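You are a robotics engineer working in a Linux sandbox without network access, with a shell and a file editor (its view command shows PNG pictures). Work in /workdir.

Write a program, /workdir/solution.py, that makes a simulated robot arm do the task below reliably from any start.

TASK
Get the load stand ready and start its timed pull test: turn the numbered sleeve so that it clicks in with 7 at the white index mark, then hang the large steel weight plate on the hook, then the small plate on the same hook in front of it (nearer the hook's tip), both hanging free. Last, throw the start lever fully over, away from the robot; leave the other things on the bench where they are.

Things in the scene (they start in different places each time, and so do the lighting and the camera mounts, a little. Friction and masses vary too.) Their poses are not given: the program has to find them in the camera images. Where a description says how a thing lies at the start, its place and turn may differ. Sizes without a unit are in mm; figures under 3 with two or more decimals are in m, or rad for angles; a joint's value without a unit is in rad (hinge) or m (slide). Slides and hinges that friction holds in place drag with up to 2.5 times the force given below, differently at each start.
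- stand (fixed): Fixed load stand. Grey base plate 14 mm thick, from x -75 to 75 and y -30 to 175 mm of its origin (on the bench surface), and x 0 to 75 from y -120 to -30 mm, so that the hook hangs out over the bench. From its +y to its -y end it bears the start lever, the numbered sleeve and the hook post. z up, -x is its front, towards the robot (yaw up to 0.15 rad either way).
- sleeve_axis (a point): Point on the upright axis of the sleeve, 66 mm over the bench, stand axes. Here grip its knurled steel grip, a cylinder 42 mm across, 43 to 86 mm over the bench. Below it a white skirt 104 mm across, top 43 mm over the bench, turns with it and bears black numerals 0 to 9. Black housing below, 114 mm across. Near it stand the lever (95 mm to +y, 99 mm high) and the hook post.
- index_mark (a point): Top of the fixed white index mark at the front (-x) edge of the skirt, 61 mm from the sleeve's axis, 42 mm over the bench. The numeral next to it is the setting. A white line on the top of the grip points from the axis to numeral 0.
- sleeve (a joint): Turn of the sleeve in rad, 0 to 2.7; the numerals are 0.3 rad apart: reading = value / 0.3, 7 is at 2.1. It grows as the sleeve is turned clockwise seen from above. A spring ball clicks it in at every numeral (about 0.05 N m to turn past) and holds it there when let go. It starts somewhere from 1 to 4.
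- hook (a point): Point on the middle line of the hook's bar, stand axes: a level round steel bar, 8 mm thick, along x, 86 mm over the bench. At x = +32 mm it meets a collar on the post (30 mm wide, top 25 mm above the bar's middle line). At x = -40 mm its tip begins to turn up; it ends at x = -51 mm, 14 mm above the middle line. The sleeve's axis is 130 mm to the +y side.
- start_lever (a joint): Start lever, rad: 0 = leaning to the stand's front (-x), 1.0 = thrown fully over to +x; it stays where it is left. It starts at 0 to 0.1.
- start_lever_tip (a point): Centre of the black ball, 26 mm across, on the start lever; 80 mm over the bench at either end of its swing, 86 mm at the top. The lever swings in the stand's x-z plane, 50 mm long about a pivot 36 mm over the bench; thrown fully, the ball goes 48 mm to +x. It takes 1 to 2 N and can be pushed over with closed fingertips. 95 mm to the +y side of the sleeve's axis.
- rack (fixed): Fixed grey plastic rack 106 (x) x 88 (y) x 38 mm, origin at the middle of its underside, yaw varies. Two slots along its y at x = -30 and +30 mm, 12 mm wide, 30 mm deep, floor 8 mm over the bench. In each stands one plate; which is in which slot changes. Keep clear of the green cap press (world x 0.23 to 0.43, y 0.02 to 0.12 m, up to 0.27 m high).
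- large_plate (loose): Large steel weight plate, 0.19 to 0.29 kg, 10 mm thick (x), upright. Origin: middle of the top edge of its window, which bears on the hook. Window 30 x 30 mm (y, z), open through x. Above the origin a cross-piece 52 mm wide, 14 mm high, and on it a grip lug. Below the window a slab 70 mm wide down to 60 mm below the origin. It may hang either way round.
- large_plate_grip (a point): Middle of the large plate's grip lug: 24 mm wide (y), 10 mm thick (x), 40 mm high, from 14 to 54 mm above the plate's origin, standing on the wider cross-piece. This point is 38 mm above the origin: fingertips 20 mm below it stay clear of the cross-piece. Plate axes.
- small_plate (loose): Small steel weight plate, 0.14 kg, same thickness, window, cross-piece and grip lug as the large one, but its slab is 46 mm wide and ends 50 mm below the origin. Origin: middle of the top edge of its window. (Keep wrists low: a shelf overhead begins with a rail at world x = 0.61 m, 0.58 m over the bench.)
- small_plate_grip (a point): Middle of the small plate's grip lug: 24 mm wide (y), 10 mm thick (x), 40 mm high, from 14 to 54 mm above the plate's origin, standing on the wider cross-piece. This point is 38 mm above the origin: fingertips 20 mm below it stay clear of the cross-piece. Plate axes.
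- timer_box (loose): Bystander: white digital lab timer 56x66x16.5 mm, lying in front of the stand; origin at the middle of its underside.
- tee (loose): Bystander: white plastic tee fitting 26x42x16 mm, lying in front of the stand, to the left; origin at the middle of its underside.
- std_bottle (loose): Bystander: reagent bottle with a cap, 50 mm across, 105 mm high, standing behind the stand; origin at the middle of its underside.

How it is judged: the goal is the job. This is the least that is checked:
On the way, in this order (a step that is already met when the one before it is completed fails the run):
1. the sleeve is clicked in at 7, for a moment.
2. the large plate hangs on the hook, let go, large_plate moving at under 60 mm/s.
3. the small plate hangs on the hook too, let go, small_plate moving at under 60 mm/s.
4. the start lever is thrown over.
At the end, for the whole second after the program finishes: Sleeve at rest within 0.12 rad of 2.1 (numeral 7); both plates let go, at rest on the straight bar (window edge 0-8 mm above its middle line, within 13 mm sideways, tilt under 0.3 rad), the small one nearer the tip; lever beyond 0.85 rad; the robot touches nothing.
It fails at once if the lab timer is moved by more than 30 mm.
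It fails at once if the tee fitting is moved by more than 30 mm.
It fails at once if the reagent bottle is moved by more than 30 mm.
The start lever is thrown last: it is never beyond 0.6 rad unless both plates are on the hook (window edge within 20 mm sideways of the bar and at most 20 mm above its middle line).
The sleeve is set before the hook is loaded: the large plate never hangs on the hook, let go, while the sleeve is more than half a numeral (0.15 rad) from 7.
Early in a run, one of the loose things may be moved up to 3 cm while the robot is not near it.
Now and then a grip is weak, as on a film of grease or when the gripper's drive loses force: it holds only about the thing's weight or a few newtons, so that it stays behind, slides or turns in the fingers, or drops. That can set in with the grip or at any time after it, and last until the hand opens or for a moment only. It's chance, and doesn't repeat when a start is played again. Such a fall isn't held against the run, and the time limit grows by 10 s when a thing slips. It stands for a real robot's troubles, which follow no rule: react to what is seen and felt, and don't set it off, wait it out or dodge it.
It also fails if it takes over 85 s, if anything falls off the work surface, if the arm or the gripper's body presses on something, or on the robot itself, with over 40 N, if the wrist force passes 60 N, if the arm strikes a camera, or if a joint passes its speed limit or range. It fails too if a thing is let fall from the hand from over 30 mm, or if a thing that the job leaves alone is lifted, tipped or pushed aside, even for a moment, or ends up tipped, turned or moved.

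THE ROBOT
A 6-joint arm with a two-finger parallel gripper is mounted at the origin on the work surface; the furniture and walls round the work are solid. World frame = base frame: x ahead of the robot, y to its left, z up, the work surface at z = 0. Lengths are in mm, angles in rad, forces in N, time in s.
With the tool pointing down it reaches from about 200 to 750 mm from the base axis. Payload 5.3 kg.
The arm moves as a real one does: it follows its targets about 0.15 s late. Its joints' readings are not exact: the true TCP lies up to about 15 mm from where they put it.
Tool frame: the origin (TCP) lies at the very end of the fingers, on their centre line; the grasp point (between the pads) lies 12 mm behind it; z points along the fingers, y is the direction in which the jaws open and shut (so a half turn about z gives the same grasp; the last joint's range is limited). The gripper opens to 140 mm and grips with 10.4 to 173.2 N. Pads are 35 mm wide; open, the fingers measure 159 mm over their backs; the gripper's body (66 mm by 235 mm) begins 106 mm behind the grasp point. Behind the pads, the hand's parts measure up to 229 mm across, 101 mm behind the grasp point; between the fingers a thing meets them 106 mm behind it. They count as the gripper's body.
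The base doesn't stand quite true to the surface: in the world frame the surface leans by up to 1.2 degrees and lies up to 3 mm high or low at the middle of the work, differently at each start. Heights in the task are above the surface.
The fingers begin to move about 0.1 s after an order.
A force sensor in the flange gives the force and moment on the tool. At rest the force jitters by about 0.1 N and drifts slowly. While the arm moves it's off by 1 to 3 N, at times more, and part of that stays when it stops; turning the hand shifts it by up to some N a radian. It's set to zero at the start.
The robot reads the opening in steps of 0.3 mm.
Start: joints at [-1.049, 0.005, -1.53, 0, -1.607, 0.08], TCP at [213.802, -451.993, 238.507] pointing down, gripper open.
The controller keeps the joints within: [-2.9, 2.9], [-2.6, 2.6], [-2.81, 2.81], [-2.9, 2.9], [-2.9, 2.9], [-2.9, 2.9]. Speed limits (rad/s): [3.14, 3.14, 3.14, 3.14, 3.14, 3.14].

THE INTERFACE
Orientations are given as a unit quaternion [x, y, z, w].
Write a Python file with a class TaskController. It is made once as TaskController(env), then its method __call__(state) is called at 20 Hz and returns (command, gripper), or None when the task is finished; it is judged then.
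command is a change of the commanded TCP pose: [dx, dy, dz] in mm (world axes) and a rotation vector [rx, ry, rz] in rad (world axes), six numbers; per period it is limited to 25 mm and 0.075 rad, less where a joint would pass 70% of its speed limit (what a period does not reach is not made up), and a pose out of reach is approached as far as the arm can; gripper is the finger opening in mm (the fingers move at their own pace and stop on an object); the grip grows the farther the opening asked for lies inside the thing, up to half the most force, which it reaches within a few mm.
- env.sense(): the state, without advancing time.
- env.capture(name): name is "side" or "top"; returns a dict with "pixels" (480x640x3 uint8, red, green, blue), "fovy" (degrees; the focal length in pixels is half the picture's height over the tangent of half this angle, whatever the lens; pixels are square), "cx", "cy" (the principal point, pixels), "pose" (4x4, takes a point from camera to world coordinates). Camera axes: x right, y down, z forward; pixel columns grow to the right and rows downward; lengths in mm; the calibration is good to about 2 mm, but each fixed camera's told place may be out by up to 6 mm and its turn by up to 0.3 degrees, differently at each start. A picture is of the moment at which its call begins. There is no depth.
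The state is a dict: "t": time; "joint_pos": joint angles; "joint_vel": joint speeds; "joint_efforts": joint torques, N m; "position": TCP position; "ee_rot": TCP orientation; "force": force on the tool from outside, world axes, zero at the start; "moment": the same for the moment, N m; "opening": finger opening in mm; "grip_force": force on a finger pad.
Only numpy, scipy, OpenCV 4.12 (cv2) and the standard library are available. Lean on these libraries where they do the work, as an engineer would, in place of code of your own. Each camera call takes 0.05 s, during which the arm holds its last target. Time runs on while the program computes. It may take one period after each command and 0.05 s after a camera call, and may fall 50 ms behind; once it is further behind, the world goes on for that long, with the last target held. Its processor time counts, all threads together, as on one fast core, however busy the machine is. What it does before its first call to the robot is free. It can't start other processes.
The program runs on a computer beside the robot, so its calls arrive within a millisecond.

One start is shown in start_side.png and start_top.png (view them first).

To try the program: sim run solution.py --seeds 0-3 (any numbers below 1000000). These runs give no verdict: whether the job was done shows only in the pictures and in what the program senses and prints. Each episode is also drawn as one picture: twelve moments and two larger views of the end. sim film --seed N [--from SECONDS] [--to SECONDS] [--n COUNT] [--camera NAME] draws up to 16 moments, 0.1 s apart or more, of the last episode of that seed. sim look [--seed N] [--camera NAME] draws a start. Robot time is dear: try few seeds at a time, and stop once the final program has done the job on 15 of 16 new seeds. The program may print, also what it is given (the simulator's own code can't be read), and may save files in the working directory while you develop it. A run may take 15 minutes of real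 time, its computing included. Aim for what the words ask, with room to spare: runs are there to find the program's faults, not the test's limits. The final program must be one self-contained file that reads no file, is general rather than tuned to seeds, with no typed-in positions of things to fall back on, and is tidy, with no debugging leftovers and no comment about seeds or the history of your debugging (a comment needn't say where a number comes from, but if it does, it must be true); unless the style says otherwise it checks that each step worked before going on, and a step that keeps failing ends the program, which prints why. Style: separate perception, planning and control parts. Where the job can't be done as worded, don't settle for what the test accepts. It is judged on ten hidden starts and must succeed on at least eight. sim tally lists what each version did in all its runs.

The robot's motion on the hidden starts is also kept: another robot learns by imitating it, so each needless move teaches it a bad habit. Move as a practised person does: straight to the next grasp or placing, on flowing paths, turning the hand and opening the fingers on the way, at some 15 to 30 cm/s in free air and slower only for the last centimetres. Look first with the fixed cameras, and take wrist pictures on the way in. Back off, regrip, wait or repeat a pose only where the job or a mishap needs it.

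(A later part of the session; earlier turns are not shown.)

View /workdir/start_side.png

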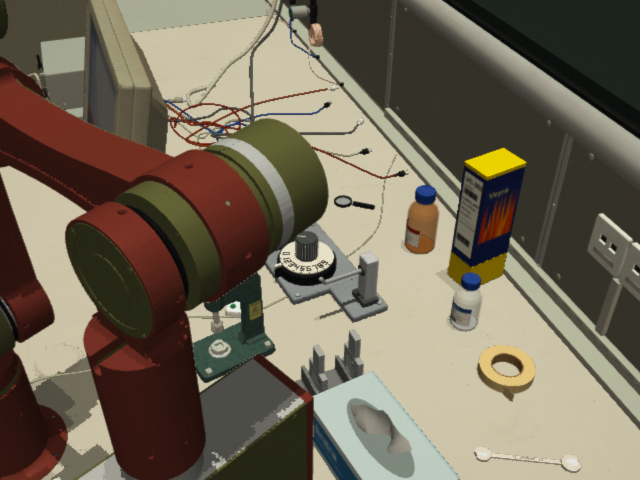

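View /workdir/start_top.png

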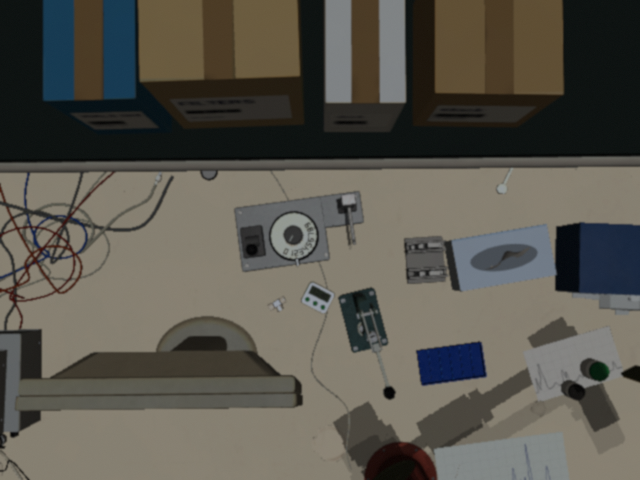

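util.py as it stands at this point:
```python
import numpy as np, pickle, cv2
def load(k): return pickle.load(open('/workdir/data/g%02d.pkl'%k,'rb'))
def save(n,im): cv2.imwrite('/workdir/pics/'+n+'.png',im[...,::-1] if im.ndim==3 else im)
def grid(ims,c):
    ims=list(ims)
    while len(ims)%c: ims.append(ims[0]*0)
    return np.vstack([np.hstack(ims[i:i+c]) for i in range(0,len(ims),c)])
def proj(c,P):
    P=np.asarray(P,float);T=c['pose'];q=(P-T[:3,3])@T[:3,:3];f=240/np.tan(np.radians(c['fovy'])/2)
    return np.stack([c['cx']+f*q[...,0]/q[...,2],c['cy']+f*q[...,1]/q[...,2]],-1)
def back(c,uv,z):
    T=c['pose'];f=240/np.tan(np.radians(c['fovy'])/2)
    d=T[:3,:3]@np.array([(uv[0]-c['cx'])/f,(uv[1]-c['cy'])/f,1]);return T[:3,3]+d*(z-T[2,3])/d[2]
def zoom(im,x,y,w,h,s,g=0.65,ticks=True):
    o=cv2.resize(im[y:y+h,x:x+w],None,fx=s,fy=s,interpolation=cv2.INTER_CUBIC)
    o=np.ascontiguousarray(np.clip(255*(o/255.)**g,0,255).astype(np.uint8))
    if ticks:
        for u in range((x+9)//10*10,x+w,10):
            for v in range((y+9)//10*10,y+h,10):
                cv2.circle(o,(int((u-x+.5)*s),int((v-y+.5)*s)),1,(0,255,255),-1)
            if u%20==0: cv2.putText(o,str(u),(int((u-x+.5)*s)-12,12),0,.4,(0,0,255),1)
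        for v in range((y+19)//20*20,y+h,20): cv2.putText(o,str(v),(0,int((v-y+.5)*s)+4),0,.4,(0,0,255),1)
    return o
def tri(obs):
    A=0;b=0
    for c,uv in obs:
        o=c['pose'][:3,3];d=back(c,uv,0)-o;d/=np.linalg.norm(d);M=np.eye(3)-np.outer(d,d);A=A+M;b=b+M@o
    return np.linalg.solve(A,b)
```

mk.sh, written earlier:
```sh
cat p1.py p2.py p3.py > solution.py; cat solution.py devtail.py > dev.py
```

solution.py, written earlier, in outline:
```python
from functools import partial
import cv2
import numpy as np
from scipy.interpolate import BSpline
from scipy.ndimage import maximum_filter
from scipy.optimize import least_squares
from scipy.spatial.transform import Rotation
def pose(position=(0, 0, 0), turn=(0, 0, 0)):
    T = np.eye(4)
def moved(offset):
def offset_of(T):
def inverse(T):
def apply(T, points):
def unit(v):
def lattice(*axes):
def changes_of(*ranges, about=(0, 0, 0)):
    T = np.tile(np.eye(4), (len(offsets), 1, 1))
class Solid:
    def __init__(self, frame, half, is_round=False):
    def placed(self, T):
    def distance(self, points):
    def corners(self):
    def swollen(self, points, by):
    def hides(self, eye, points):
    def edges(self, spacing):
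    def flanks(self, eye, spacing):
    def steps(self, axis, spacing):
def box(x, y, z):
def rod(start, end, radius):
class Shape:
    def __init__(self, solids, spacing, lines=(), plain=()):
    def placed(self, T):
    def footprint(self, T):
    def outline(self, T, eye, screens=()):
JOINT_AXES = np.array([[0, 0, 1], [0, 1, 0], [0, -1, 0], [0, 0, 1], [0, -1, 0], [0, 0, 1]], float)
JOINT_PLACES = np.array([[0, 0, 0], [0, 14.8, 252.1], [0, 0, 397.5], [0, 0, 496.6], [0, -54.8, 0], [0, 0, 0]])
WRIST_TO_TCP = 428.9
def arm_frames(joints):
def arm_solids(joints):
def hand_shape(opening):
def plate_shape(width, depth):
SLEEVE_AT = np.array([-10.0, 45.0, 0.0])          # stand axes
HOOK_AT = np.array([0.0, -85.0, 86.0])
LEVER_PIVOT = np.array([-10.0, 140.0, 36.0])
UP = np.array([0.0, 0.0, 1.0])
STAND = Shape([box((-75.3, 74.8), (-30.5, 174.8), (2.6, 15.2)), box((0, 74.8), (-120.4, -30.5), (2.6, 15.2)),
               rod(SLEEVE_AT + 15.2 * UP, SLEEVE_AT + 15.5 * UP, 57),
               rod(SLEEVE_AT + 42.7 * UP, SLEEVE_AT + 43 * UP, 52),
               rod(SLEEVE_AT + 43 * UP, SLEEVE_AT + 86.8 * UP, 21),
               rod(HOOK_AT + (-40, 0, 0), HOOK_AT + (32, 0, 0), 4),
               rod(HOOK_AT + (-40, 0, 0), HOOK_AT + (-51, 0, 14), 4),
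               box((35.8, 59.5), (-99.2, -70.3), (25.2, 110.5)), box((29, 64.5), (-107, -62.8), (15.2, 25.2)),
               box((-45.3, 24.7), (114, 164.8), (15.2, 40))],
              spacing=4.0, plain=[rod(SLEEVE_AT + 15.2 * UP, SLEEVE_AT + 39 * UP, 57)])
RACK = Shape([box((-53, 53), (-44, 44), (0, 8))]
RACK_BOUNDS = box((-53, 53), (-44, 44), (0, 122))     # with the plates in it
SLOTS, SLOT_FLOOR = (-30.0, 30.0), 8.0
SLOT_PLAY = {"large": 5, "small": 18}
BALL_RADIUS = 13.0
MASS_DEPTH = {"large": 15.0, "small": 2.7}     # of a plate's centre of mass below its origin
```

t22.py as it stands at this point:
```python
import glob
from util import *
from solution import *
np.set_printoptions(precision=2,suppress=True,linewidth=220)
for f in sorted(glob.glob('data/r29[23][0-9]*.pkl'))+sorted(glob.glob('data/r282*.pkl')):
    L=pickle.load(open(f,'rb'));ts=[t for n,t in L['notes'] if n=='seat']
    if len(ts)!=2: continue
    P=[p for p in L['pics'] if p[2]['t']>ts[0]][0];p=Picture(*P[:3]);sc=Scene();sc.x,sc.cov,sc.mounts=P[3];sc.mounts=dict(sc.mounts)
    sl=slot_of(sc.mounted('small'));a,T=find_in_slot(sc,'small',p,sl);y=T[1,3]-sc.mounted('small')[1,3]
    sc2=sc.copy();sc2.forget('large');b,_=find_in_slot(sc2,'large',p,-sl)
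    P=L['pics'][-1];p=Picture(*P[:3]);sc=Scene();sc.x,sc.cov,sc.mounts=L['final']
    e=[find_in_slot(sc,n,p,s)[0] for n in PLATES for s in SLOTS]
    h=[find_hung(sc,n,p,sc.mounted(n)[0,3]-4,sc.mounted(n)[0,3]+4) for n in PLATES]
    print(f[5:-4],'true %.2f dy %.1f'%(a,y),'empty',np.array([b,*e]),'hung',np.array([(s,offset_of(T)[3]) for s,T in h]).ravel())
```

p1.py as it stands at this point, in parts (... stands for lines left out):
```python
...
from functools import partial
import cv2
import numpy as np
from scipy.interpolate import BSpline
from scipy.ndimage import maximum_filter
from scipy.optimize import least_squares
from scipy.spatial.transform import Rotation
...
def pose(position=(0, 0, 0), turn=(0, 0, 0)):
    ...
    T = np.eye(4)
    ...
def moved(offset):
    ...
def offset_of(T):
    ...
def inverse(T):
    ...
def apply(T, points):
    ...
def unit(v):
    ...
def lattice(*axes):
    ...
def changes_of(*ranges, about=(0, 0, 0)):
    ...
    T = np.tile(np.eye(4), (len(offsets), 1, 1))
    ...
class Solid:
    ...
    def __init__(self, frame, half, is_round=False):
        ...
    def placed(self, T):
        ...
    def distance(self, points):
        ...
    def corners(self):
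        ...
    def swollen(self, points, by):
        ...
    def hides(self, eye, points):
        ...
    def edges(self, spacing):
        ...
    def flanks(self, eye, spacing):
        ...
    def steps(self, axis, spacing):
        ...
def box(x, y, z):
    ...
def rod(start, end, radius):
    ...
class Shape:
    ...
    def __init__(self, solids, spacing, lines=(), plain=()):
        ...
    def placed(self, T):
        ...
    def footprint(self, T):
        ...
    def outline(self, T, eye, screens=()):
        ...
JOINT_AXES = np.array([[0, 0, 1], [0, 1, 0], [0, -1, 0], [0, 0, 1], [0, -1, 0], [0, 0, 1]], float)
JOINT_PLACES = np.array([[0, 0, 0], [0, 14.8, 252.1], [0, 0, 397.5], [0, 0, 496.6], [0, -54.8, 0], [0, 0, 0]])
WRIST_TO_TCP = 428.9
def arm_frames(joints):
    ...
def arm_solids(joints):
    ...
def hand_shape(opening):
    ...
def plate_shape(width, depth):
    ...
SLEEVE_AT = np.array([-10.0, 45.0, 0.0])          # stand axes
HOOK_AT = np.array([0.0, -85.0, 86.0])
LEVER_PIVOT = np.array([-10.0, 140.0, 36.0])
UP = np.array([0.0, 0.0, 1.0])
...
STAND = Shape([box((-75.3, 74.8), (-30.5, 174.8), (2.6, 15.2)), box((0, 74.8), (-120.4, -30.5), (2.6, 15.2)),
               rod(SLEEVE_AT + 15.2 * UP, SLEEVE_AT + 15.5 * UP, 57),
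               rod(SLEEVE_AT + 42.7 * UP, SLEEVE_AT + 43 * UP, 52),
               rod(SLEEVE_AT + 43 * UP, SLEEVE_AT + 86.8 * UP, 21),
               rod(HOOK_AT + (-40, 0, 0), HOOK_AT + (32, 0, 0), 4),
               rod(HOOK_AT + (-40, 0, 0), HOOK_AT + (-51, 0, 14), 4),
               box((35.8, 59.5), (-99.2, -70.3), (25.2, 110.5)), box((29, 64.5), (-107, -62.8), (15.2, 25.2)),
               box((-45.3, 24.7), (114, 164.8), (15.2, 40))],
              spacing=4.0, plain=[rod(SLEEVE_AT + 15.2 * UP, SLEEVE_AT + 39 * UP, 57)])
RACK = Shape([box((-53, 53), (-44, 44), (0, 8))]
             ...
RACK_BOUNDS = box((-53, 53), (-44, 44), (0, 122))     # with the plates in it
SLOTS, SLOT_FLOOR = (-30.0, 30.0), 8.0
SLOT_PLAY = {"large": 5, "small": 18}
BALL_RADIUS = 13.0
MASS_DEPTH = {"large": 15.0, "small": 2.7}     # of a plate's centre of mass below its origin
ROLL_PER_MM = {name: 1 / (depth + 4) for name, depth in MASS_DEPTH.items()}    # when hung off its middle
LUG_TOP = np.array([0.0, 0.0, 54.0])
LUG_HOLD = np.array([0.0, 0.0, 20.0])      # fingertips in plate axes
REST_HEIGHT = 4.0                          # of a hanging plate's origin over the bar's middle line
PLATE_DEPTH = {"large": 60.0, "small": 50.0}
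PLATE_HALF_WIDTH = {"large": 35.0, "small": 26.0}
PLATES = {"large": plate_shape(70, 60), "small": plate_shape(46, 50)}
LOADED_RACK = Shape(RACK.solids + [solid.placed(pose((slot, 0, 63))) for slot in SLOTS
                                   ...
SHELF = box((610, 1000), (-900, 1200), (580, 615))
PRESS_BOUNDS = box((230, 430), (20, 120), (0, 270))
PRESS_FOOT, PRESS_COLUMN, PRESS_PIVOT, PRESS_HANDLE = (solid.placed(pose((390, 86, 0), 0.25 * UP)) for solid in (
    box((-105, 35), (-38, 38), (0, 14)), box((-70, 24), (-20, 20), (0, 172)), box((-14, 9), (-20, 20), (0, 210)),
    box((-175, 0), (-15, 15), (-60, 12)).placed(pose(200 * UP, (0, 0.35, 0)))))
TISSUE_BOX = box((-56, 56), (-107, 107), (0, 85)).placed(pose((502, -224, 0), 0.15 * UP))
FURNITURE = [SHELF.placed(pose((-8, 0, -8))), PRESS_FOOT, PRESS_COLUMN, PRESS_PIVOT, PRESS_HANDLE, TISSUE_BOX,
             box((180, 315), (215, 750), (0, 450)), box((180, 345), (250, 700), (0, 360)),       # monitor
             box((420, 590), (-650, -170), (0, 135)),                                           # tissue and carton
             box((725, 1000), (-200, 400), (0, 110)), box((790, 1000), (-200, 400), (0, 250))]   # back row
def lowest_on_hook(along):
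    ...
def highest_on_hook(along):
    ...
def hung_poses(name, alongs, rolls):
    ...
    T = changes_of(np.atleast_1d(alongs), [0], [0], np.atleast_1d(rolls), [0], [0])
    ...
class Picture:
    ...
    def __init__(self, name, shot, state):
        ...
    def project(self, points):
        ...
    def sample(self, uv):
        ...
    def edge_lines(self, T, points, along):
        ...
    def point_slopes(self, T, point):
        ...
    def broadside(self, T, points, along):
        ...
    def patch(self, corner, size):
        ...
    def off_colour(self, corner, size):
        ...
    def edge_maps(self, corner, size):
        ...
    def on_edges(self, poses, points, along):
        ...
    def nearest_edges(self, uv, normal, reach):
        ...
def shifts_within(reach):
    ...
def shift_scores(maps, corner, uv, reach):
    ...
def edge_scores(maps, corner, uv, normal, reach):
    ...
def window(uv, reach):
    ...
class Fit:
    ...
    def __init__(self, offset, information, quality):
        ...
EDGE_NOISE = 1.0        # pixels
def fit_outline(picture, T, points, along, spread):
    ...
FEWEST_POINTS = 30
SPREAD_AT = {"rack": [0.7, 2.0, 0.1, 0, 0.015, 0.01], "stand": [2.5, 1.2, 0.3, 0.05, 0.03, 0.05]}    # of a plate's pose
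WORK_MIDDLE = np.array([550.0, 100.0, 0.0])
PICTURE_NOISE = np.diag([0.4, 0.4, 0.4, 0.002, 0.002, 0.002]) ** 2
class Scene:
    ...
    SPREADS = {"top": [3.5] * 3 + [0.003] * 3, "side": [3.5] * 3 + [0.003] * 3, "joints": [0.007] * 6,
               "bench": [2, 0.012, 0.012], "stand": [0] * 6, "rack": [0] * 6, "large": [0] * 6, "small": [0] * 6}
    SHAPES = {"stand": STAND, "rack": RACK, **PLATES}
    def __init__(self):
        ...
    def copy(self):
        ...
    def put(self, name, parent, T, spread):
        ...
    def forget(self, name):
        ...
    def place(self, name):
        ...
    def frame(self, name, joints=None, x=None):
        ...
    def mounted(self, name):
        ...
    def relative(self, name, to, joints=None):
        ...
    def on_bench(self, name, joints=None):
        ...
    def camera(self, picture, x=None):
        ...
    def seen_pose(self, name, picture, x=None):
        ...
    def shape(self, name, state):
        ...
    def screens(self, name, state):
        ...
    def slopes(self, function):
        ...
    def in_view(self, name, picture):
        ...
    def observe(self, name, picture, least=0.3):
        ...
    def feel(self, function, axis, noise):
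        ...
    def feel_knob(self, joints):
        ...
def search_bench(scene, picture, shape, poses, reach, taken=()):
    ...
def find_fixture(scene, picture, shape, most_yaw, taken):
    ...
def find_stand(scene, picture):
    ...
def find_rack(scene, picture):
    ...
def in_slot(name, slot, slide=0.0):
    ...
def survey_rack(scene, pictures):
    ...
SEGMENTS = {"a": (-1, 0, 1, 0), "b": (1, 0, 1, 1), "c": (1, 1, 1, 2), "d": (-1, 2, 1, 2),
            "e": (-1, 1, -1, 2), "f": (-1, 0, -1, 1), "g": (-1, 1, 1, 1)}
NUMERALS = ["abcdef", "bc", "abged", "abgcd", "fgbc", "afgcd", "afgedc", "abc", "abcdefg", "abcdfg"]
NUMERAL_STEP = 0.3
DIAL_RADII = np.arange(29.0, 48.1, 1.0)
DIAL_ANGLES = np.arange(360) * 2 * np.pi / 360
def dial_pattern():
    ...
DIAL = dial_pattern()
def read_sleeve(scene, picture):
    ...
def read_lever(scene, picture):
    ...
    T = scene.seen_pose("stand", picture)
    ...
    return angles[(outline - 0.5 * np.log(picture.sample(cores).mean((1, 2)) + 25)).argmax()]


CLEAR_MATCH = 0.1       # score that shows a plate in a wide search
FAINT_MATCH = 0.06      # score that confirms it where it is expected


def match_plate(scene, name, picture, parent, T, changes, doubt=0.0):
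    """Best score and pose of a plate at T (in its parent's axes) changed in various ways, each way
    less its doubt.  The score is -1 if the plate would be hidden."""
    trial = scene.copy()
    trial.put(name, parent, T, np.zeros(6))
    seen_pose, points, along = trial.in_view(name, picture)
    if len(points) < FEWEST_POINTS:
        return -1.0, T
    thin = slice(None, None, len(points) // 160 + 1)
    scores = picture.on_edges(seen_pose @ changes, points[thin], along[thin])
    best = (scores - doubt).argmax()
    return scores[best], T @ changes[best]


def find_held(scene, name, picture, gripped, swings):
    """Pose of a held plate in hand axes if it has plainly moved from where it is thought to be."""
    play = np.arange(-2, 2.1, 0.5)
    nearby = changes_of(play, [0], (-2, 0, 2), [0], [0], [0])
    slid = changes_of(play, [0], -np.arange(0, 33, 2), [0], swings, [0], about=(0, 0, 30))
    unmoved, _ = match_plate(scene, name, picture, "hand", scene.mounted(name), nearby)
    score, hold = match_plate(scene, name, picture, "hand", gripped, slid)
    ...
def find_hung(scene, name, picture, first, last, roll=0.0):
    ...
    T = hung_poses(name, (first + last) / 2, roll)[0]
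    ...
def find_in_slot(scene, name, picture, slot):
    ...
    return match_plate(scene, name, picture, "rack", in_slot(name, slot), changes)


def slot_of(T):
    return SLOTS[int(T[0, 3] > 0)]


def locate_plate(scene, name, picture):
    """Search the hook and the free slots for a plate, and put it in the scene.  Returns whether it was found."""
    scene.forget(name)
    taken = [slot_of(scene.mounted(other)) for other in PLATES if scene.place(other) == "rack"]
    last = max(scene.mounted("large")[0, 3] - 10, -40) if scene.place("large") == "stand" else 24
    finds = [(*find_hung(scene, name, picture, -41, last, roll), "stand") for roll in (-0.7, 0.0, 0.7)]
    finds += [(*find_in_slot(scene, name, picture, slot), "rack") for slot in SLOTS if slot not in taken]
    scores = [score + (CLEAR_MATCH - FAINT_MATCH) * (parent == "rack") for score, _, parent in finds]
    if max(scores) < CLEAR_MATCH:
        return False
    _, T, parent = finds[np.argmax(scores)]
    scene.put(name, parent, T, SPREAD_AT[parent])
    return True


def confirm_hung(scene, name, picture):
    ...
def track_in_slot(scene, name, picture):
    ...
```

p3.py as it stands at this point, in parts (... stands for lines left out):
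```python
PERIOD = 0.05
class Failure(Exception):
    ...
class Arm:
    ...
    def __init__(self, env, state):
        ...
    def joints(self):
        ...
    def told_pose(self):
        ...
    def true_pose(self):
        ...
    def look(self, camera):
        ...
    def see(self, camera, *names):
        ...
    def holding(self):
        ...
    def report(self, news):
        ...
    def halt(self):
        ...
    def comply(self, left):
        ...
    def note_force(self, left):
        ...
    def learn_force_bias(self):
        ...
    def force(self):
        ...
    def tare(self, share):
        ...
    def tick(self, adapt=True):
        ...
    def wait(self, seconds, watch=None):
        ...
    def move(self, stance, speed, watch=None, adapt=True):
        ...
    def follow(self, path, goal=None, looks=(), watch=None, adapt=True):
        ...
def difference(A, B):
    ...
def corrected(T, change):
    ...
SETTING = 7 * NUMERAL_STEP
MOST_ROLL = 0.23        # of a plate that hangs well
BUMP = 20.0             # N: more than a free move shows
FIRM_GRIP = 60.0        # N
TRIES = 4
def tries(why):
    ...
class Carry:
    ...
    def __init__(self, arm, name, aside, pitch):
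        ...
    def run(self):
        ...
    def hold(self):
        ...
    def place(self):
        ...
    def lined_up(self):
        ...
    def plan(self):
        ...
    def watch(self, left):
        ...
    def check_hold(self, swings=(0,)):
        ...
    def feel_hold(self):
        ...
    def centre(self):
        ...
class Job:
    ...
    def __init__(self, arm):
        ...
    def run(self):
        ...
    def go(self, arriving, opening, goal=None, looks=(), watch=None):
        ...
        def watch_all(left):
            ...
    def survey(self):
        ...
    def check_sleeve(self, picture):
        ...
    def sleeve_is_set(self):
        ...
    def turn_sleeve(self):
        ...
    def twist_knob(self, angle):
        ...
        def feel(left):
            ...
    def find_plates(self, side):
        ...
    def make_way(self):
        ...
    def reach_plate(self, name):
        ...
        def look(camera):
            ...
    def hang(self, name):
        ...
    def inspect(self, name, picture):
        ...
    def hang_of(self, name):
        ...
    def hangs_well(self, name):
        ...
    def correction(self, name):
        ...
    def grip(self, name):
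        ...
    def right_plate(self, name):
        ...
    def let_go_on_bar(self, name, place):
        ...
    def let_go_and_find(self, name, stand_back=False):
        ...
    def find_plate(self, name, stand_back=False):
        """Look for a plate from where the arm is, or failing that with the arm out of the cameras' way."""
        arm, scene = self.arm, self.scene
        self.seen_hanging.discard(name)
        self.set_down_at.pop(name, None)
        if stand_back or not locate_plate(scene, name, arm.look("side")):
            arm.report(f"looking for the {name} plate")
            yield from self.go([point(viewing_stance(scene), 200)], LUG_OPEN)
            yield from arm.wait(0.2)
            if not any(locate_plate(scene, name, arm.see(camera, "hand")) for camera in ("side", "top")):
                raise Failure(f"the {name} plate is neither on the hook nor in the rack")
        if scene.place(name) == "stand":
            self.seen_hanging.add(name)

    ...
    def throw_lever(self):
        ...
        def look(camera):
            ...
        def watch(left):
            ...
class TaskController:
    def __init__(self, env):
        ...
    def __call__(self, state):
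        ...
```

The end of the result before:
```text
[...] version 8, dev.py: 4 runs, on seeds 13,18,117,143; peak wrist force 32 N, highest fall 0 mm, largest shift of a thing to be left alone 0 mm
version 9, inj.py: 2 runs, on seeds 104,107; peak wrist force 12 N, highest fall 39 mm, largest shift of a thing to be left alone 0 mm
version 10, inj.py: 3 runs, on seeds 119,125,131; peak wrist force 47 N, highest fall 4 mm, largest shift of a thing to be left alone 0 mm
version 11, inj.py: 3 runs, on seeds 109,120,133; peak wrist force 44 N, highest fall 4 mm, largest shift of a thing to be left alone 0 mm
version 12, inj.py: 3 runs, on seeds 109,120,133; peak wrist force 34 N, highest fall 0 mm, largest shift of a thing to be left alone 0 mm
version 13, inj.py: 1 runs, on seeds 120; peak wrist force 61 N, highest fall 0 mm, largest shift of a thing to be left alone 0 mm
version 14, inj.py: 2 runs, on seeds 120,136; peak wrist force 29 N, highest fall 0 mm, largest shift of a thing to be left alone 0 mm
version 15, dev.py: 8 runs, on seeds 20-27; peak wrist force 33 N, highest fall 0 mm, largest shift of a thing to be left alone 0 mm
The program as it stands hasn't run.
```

```bash
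cd /workdir && sed -n 320,552p p1.py
```

```bash
cd /workdir && grep -n "def locate_plate" -A28 p1_b.py; grep -n "def find_plate\b" -A30 p3_b.py; grep -n "def find_in_slot" -A14 p1_b.py
```

```text
        self.name, self.told_pose, self.state = name, np.array(shot["pose"], float), state
        self.pixels = shot["pixels"].astype(np.float32)
        self.focal = self.pixels.shape[0] / 2 / np.tan(np.radians(shot["fovy"]) / 2)
        self.centre = np.array([shot["cx"], shot["cy"]])

    def project(self, points):
        """Pixel positions of points given in camera axes."""
        return self.centre + self.focal * points[..., :2] / points[..., 2:]

    def sample(self, uv):
        uv = uv.astype(np.float32)
        return cv2.remap(self.pixels, uv[..., 0], uv[..., 1], cv2.INTER_LINEAR, borderMode=cv2.BORDER_REPLICATE)

    def edge_lines(self, T, points, along):
        """Pixel positions and normals of edge points, and the normal shift per small motion of T."""
        p = apply(T, points)
        uv = self.project(p)
        tangent = unit(self.project(apply(T, points + along)) - uv)
        normal = tangent[:, ::-1] * [-1, 1]
        pull = np.c_[normal * self.focal, -(normal * (uv - self.centre)).sum(1)] / p[:, 2:] @ T[:3, :3]
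        return uv, normal, np.c_[pull, np.cross(points, pull)]

    def point_slopes(self, T, point):
        """Pixel shift of one point per small motion of T."""
        p = apply(T, point)
        pull = np.c_[np.eye(2) * self.focal, self.centre - self.project(p)] / p[2] @ T[:3, :3]
        return np.c_[pull, np.cross(point, pull)]

    def broadside(self, T, points, along):
        """Which edge points lie in the picture, on edges that are not seen end-on."""
        uv = self.project(apply(T, points))
        length = np.linalg.norm(self.project(apply(T, points + along)) - uv, axis=1)
        inside = ((uv > 4) & (uv < np.array(self.pixels.shape[1::-1]) - 5)).all(1)
        return inside & (length > 0.35 * self.focal / T[2, 3])

    def patch(self, corner, size):
        return cv2.getRectSubPix(self.pixels, tuple(map(int, size)), tuple(corner + (size - 1) / 2))

    def off_colour(self, corner, size):
        """How far (0 to 1) each pixel of a window differs from the commonest colour there, the bench's."""
        patch = np.log(self.patch(corner, size) + 10)
        gap = patch - np.median(patch[::3, ::3].reshape(-1, 3), 0)
        shade = gap.mean(2, keepdims=True)
        square = np.square((gap - shade) / 0.05).sum(2) + np.square(shade[..., 0] / 0.2)
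        return square / (square + 1)

    def edge_maps(self, corner, size):
        """Edge strength (0 to 1) in a window of the picture, for each of eight normal directions."""
        patch = np.log(cv2.GaussianBlur(self.patch(corner, size), (0, 0), 0.7) + 25)
        gx, gy = cv2.Sobel(patch, -1, 1, 0, scale=1 / 8), cv2.Sobel(patch, -1, 0, 1, scale=1 / 8)
        mean = np.full((1, 3), 1 / 3, np.float32)
        xx, xy, yy = (cv2.transform(product, mean) for product in (gx * gx, gx * gy, gy * gy))
        total = xx + yy + 0.025 ** 2
        a, b = (xx - yy) / total, 2 * xy / total
        return [np.maximum(a * float(np.cos(k * np.pi / 4)) + b * float(np.sin(k * np.pi / 4)), -0.3) for k in range(8)]

    def on_edges(self, poses, points, along):
        """For each pose (camera axes), how squarely an outline lies on edges of the picture (-1 to 1)."""
        turns, places = poses[:, :3, :3].transpose(0, 2, 1), poses[:, None, :3, 3]
        uv = self.project(points @ turns + places)
        normal = unit(self.project((points + along) @ turns + places) - uv)[..., ::-1] * [-1, 1]
        a, b, c, d = (self.sample(uv + step * normal) for step in (-1.5, -0.75, 0.75, 1.5))
        inner, outer = np.linalg.norm(c - b, axis=2), np.linalg.norm(b - a, axis=2) + np.linalg.norm(d - c, axis=2)
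        return ((inner - outer) / (inner + outer + 0.03 * ((b + c).sum(2) / 6 + 25))).mean(1)

    def nearest_edges(self, uv, normal, reach):
        """Distance along each normal to the likeliest edge within reach, and that edge's strength."""
        steps = np.arange(-reach - 1, reach + 1.01, 0.5)
        line = uv[:, None] + steps[:, None] * normal[:, None]
        tangent = (normal[:, ::-1] * [-1, 1])[:, None]
        colour = (self.sample(line - tangent) + self.sample(line) + self.sample(line + tangent)) / 3
        slope = np.linalg.norm(colour[:, 2:] - colour[:, :-2], axis=2)
        left, middle, right = slope[:, :-2], slope[:, 1:-1], slope[:, 2:]
        contrast = (middle / (colour[:, 2:-2].sum(2) / 3 + 25)) ** 2
        strength = contrast / (contrast + 0.05 ** 2) * ((middle >= left) & (middle > right))
        best = (strength * np.exp(-0.5 * (steps[2:-2] / reach) ** 2)).argmax(1)
        pick = np.arange(len(uv)), best
        fine = 0.25 * (right - left)[pick] / np.maximum((2 * middle - left - right)[pick], 1e-6)
        return steps[2:-2][best] + np.clip(fine, -0.25, 0.25), strength[pick]


def shifts_within(reach):
    return np.stack(np.meshgrid(np.arange(-reach[0], reach[0] + 1), np.arange(-reach[1], reach[1] + 1)), -1)


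def shift_scores(maps, corner, uv, reach):
    """Mean of a map (or of one map per point) at some pixels, for every shift of them up to reach."""
    width, height = 2 * reach + 1
    score = np.zeros((height, width), np.float32)
    maps = maps if isinstance(maps, list) else [maps] * len(uv)
    for values, (u, v) in zip(maps, np.round(uv - corner - reach).astype(int)):
        score += values[v:v + height, u:u + width]
    return score / len(uv)


def edge_scores(maps, corner, uv, normal, reach):
    """How well an outline matches the edge maps, for every shift of it up to reach."""
    kinds = np.round(np.arctan2(normal[:, 1], normal[:, 0]) * 8 / np.pi).astype(int) % 8
    return shift_scores([maps[kind] for kind in kinds], corner, uv, reach)


def window(uv, reach):
    corner = np.floor(uv.min(0)) - reach - 1
    return corner, np.ceil(uv.max(0)) + reach + 2 - corner


class Fit:
    """Result of matching an outline: pose offset, its information matrix, share of edges found."""

    def __init__(self, offset, information, quality):
        self.offset, self.information, self.quality = offset, information, quality


EDGE_NOISE = 1.0        # pixels


def fit_outline(picture, T, points, along, spread):
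    """Match edge points of a thing expected at T (camera axes), with pose covariance spread."""
    uv, normal, slopes = picture.edge_lines(T, points, along)
    middle = points.mean(0)
    to_pixels = picture.point_slopes(T, middle)
    scatter = to_pixels @ spread @ to_pixels.T + np.eye(2)
    reach = np.clip(np.ceil(3.5 * np.sqrt(np.diag(scatter))), 3, 30).astype(int)
    corner, size = window(uv, reach)
    thin = slice(None, None, len(uv) // 250 + 1)
    score = edge_scores(picture.edge_maps(corner, size), corner, uv[thin], normal[thin], reach)
    shifts = shifts_within(reach)
    score = score - 0.006 * ((shifts @ np.linalg.inv(scatter)) * shifts).sum(-1)
    shift = shifts.reshape(-1, 2)[score.argmax()]
    offset = spread @ to_pixels.T @ np.linalg.solve(scatter - 0.9 * np.eye(2), shift)
    prior = np.linalg.inv(spread)
    for reach, width in ((3, 1.5), (2.5, 1.0), (2, 0.7), (2, 0.6)):
        uv, normal, slopes = picture.edge_lines(T @ moved(offset), points, along)
        gap, strength = picture.nearest_edges(uv, normal, reach)
        step = np.zeros(6)
        for _ in range(3):
            weight = strength / (1 + ((gap - slopes @ step) / width) ** 2) ** 2
            information = slopes.T * weight @ slopes / EDGE_NOISE ** 2
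            step = np.linalg.solve(information + prior, slopes.T @ (weight * gap) / EDGE_NOISE ** 2 - prior @ offset)
        offset = offset + step
    return Fit(offset, information, float(weight.mean()))


FEWEST_POINTS = 30
SPREAD_AT = {"rack": [0.7, 2.0, 0.1, 0, 0.015, 0.01], "stand": [2.5, 1.2, 0.3, 0.05, 0.03, 0.05]}    # of a plate's pose
WORK_MIDDLE = np.array([550.0, 100.0, 0.0])
PICTURE_NOISE = np.diag([0.4, 0.4, 0.4, 0.002, 0.002, 0.002]) ** 2


class Scene:
    """Kalman filter over all that is uncertain: camera mounts, joint offsets, the bench's lean and
    the poses of the things.  Each outline matched in a picture is one measurement."""

    SPREADS = {"top": [3.5] * 3 + [0.003] * 3, "side": [3.5] * 3 + [0.003] * 3, "joints": [0.007] * 6,
               "bench": [2, 0.012, 0.012], "stand": [0] * 6, "rack": [0] * 6, "large": [0] * 6, "small": [0] * 6}
    SHAPES = {"stand": STAND, "rack": RACK, **PLATES}

    def __init__(self):
        ends = np.cumsum([len(s) for s in self.SPREADS.values()])
        self.part = {name: slice(end - len(s), end) for (name, s), end in zip(self.SPREADS.items(), ends)}
        self.x = np.zeros(ends[-1])
        self.cov = np.diag(np.concatenate(list(self.SPREADS.values())) ** 2)
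        self.mounts = {}

    def copy(self):
        other = Scene()
        other.x, other.cov, other.mounts = self.x.copy(), self.cov.copy(), dict(self.mounts)
        return other

    def put(self, name, parent, T, spread):
        """Start a thing afresh at T in its parent's axes, with these spreads in its own axes."""
        part = self.part[name]
        self.mounts[name] = parent, T
        self.x[part] = self.cov[part] = self.cov[:, part] = 0
        self.cov[part, part] = np.diag(np.square(spread))

    def forget(self, name):
        self.mounts.pop(name, None)

    def place(self, name):
        """What a thing is on or in, or None if that isn't known."""
        return self.mounts.get(name, [None])[0]

    def frame(self, name, joints=None, x=None):
        """Pose of a thing in the world."""
        x = self.x if x is None else x
        if name == "hand":
            return arm_frames(joints + x[self.part["joints"]])[-1]
        if name == "bench":
            height, roll, pitch = x[self.part["bench"]]
            return pose(WORK_MIDDLE + height * UP, (roll, pitch, 0)) @ pose(-WORK_MIDDLE)
        parent, T = self.mounts[name]
        return self.frame(parent, joints, x) @ T @ moved(x[self.part[name]])

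    def mounted(self, name):
        """Pose of a thing in its parent's axes."""
        return self.mounts[name][1] @ moved(self.x[self.part[name]])

    def relative(self, name, to, joints=None):
        return inverse(self.frame(to, joints)) @ self.frame(name, joints)

    def on_bench(self, name, joints=None):
        return self.relative(name, "bench", joints)

    def camera(self, picture, x=None):
        x = self.x if x is None else x
        return picture.told_pose @ moved(x[self.part[picture.name]])

    def seen_pose(self, name, picture, x=None):
        """Pose of a thing in a picture's camera axes."""
        return inverse(self.camera(picture, x)) @ self.frame(name, picture.state["joint_pos"], x)

    def shape(self, name, state):
        return hand_shape(state["opening"]) if name == "hand" else self.SHAPES[name]

    def screens(self, name, state):
        """All known solids, other than the thing's own, that may hide it."""
        joints = state["joint_pos"]
        solids = arm_solids(joints + self.x[self.part["joints"]])
        solids += [solid.placed(self.frame("bench")) for solid in (SHELF, PRESS_COLUMN, PRESS_PIVOT, TISSUE_BOX)]
        for other in ["hand", *self.mounts]:
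            if other != name:
                solids += self.shape(other, state).placed(self.frame(other, joints))
        return solids

    def slopes(self, function):
        """Small motion of a pose, in its own axes, per change of each unknown."""
        back = inverse(function(self.x))
        slopes = np.zeros((6, len(self.x)))
        for i in np.flatnonzero(np.diag(self.cov)):
            x = self.x.copy()
            x[i] += 1e-5
            D = back @ function(x)
```

```text
769:def locate_plate(scene, name, pictures, least):
770-    """Look for a plate on the hook and in the free slots, and put it in the scene if it shows well enough."""
771-    scene.forget(name)
772-    taken = [slot_of(scene.mounted(other)) for other in PLATES if scene.place(other) == "rack"]
773-    last = max(scene.mounted("large")[0, 3] - 10, -40) if scene.place("large") == "stand" else 24
774-    finds = [(*find_hung(scene, name, pictures, -41, last, roll), "stand") for roll in (-0.7, 0.0, 0.7)]
775-    finds += [(*find_in_slot(scene, name, pictures, slot), "rack") for slot in SLOTS if slot not in taken]
776-    print("  finds", [(f[2], round(f[0], 2), offset_of(f[1])) for f in finds])
777-    score, T, parent = max(finds, key=lambda find: find[0])
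778-    if score >= least:
779-        scene.put(name, parent, T, SPREAD_AT[parent])
780-    return score >= least
781-
782-
783-def refind_plate(scene, name, pictures, least):
784-    """Measure afresh how a plate hangs, or whether it has been moved along its slot, near where it
785-    is thought to be.  Returns whether it shows well enough there."""
786-    parent, T = scene.place(name), scene.mounted(name)
787-    if parent == "rack":
788-        score, T = find_in_slot(scene, name, pictures, slot_of(T))
789-    else:
790-        score, T = find_hung(scene, name, pictures, T[0, 3] - 4, T[0, 3] + 4)
791-    print("  refind", name, pictures[0].name, round(score, 2), offset_of(T) - offset_of(scene.mounted(name)), offset_of(T)[3].round(2))
792-    if score >= least and (parent == "stand" or abs(T[1, 3] - scene.mounted(name)[1, 3]) > 7):
793-        scene.put(name, parent, T, SPREAD_AT[parent])
794-    return score >= least
504:    def find_plate(self, name, stand_back=False):
505-        """Look for a plate from where the arm is, or failing that with the arm out of the cameras' way."""
506-        arm, scene = self.arm, self.scene
507-        if stand_back or not locate_plate(scene, name, [arm.look("side")], CLEAR_MATCH):
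508-            scene.forget(name)
509-            yield from self.go([point(viewing_stance(scene), 200)], LUG_OPEN)
510-            yield from arm.wait(0.2)
511-            side, top = self.see("side", "hand"), self.see("top", "hand")
512-            if not any(locate_plate(scene, name, pictures, CLEAR_MATCH) for pictures in ([side], [top])):
513-                raise Failure(f"the {name} plate has fallen, and is neither on the hook nor in the rack")
514-        self.seen_hanging.discard(name)
515-        if scene.place(name) == "stand":
516-            self.seen_hanging.add(name)
517-
518-    def throw_lever(self):
519-        """Push the lever over, if looks on the way show both plates hanging well.  Returns whether it did."""
520-        arm, scene = self.arm, self.scene
521-        lean = best_lean([lever_stance(scene, -70, 0, 55), lever_stance(scene, -70, 0), lever_stance(scene, -5, 0)], 0)
522-        at = partial(lever_stance, scene, lean=lean)
523-        first, last = lever_reach(0.0, lean), lever_reach(1.0, lean)
524-
525-        def inspect(camera):
526-            self.inspect(self.see(camera, "hand"), PLATES)
527-
528-        def watch(left):
529-            if left > last - first + 15:
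530-                arm.tare(0.3)
531-            if left < last - first + 45 and not all(map(self.hangs_well, PLATES)):
532-                return "badly hung"
533-            return "at its stop" if np.linalg.norm(arm.force()) > 18 else None
534-
757:def find_in_slot(scene, name, pictures, slot):
758-    """Score and pose (rack axes) of a plate standing in a slot."""
759-    play = SLOT_PLAY[name]
760-    changes = changes_of([-1, 0, 1], np.arange(-play, play + 0.1), [0], [0], np.arange(-0.06, 0.061, 0.03), [0],
761-                         about=(0, 0, 15 - PLATE_DEPTH[name]))
762-    return best_match(scene, name, pictures, "rack", in_slot(name, slot), changes)
763-
764-
765-def slot_of(T):
766-    return SLOTS[int(T[0, 3] > 0)]
767-
768-
769-def locate_plate(scene, name, pictures, least):
770-    """Look for a plate on the hook and in the free slots, and put it in the scene if it shows well enough."""
771-    scene.forget(name)
```

```bash
cd /workdir && cat > t23.py <<'EOF'
import glob
from util import *
from solution import *
np.set_printoptions(precision=2,suppress=True,linewidth=220)
def parts(sc,name,p,slot):
    s,T=find_in_slot(sc,name,p,slot)
    tr=sc.copy();tr.put(name,'rack',T,np.zeros(6));sp,pt,al=tr.in_view(name,p)
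    f=lambda m:p.on_edges(sp[None],pt[m],al[m])[0] if m.sum()>3 else -1
    return np.array([s,f(pt[:,2]>14),f(pt[:,2]>0),f(np.abs(al[:,0])>.5)])
for f in sorted(glob.glob('data/r29[23][0-9]*.pkl'))+sorted(glob.glob('data/r282*.pkl')):
    L=pickle.load(open(f,'rb'));ts=[t for n,t in L['notes'] if n=='seat']
    if len(ts)!=2: continue
    P=[p for p in L['pics'] if p[2]['t']>ts[0]][0];p=Picture(*P[:3]);sc=Scene();sc.x,sc.cov,sc.mounts=P[3];sc.mounts=dict(sc.mounts)
    sl=slot_of(sc.mounted('small'));a=parts(sc,'small',p,sl)
    sc2=sc.copy();sc2.forget('large');b=parts(sc2,'large',p,-sl)
    P=L['pics'][-1];p=Picture(*P[:3]);sc=Scene();sc.x,sc.cov,sc.mounts=L['final']
    e=[b]+[parts(sc,n,p,s) for n in PLATES for s in SLOTS]
    print(f[5:-4],'true',a,'empty',*sorted(e,key=lambda v:-v[0])[:3])
EOF
python3 t23.py
```

```text
r29253_360 true [0.19 0.25 0.23 0.29] empty [ 0.03  0.07  0.03 -0.04] [-0.01 -0.07 -0.06 -0.02] [-0.01  0.03 -0.02 -0.11]
r29254_359 true [ 0.14  0.1   0.12 -0.13] empty [ 0.01 -0.01  0.05  0.01] [0.   0.02 0.03 0.17] [-0.02  0.01  0.04 -0.13]
r29257_363 true [0.12 0.13 0.14 0.1 ] empty [ 0.08 -0.1  -0.06 -0.  ] [ 0.05 -0.15 -0.1  -0.03] [0.03 0.01 0.05 0.24]
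r29262_365 true [0.13 0.24 0.2  0.18] empty [-0.   -0.04 -0.   -0.07] [-0.01 -0.04 -0.03 -0.03] [-0.01 -0.06 -0.01 -0.02]
r29301_393 true [0.28 0.31 0.29 0.25] empty [ 0.01  0.04  0.03 -0.07] [-0.01 -0.02  0.    0.06] [-0.03  0.01 -0.06 -0.13]
r29304_396 true [0.22 0.36 0.31 0.15] empty [0.   0.   0.01 0.06] [-0.01  0.   -0.01  0.  ] [-0.01  0.01 -0.06  0.08]
r29309_417 true [0.09 0.21 0.17 0.19] empty [-0.01 -0.03 -0.03 -0.13] [-0.04 -0.08 -0.07  0.01] [-0.04 -0.05 -0.02 -0.12]
r29315_409 true [0.27 0.29 0.25 0.15] empty [ 0.01 -0.02 -0.03 -0.04] [ 0.    0.04 -0.01 -0.09] [-0.    0.02  0.03 -0.04]
r28226_506 true [0.23 0.11 0.19 0.1 ] empty [ 0.23  0.04  0.05 -0.07] [0.21 0.04 0.03 0.01] [ 0.18 -0.01 -0.02  0.03]
r28235_500 true [0.31 0.28 0.29 0.22] empty [ 0.02 -0.07 -0.04 -0.08] [-0.   -0.06 -0.03 -0.09] [-0.   -0.02 -0.01 -0.05]
r28240_504 true [0.17 0.34 0.29 0.13] empty [-0.01 -0.06 -0.03 -0.08] [-0.01 -0.05 -0.03 -0.02] [-0.02 -0.07 -0.04  0.02]
r28242_503 true [0.26 0.34 0.28 0.04] empty [ 0.01 -0.02 -0.04 -0.14] [-0.   -0.01 -0.04 -0.14] [-0.03 -0.05 -0.04 -0.1 ]
```

```bash
cd /workdir && python3 - <<'EOF'
s=open('p1.py').read()
s=s.replace('''def match_plate(scene, name, picture, parent, T, changes, doubt=0.0):
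    """Best score and pose of a plate at T (in its parent's axes) changed in various ways, each way
    less its doubt.  The score is -1 if the plate would be hidden."""
    trial = scene.copy()
    trial.put(name, parent, T, np.zeros(6))
    seen_pose, points, along = trial.in_view(name, picture)
    if len(points) < FEWEST_POINTS:
        return -1.0, T
    thin = slice(None, None, len(points) // 160 + 1)
    scores = picture.on_edges(seen_pose @ changes, points[thin], along[thin])
    best = (scores - doubt).argmax()
''','''def match_plate(scene, name, picture, parent, T, changes, doubt=0.0):
    """Best score and pose of a plate at T (in its parent's axes) changed in various ways, each way
    less its doubt.  The score is -1 if the plate would be hidden."""
    trial = scene.copy()
    trial.put(name, parent, T, np.zeros(6))
    seen_pose, points, along = trial.in_view(name, picture)
    if len(points) < FEWEST_POINTS:
        return -1.0, T
    thin = slice(None, None, len(points) // 160 + 1)
    points, along = points[thin], along[thin]
    scores = picture.on_edges(seen_pose @ changes, points, along)
    upper = points[:, 2] > 0
    if parent == "rack" and upper.any():    # the ribs of an empty slot can pass for the lower part of a plate
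        scores = np.minimum(scores, picture.on_edges(seen_pose @ changes, points[upper], along[upper]))
    best = (scores - doubt).argmax()
''')
s=s.replace('''    scores = [score + (CLEAR_MATCH - FAINT_MATCH) * (parent == "rack") for score, _, parent in finds]
    if max(scores) < CLEAR_MATCH:
        return False
    _, T, parent = finds[np.argmax(scores)]
    scene.put(name, parent, T, SPREAD_AT[parent])
    return True
''','''    score, T, parent = max(finds, key=lambda find: find[0])
    if score >= least:
        scene.put(name, parent, T, SPREAD_AT[parent])
    return score >= least
''').replace("def locate_plate(scene, name, picture):","def locate_plate(scene, name, picture, least=CLEAR_MATCH):")
open('p1.py','w').write(s)
s=open('p3.py').read()
s=s.replace('''            if not any(locate_plate(scene, name, arm.see(camera, "hand")) for camera in ("side", "top")):
''','''            pictures = [arm.see(camera, "hand") for camera in ("side", "top")]
            if not any(locate_plate(scene, name, picture, least)
                       for least in (CLEAR_MATCH, FAINT_MATCH) for picture in pictures):
''')
open('p3.py','w').write(s)
EOF
sh mk.sh; python3 t22.py
```

```text
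r29253_360 true 0.19 dy -0.8 empty [-0.04  0.03 -0.04 -0.02 -0.04] hung [ 0.27 -0.    0.24 -0.  ]
r29254_359 true 0.12 dy -1.3 empty [-0.04 -0.02 -0.05  0.01  0.  ] hung [ 0.21 -0.    0.21 -0.08]
r29257_363 true 0.12 dy -2.5 empty [ 0.03 -0.05  0.01 -0.   -0.01] hung [ 0.22 -0.04  0.19 -0.  ]
r29262_365 true 0.13 dy -0.6 empty [-0.01 -0.01 -0.   -0.02 -0.04] hung [ 0.23 -0.    0.22 -0.  ]
r29301_393 true 0.27 dy 0.7 empty [-0.03  0.01 -0.02 -0.04 -0.05] hung [ 0.24 -0.    0.17 -0.  ]
r29304_396 true 0.22 dy 1.6 empty [-0.03 -0.02 -0.01 -0.02  0.  ] hung [ 0.19 -0.04  0.15 -0.  ]
r29309_417 true 0.09 dy -0.0 empty [-0.05 -0.04 -0.06 -0.05 -0.01] hung [ 0.06 -0.08  0.1  -0.08]
r29315_409 true 0.26 dy 0.5 empty [-0.    0.   -0.01 -0.01 -0.03] hung [ 0.1  -0.    0.13 -0.  ]
r28226_506 true 0.19 dy 0.8 empty [ 0.01  0.03 -0.    0.11  0.01] hung [ 0.21 -0.08  0.25  0.04]
r28235_500 true 0.30 dy -1.5 empty [-0.02 -0.05 -0.02 -0.    0.01] hung [ 0.21 -0.04  0.18 -0.12]
r28240_504 true 0.17 dy 0.5 empty [-0.03 -0.03 -0.02 -0.05 -0.01] hung [ 0.11 -0.    0.13 -0.08]
r28242_503 true 0.26 dy -1.0 empty [-0.03 -0.03 -0.04 -0.04 -0.04] hung [ 0.2  -0.    0.19 -0.  ]
```

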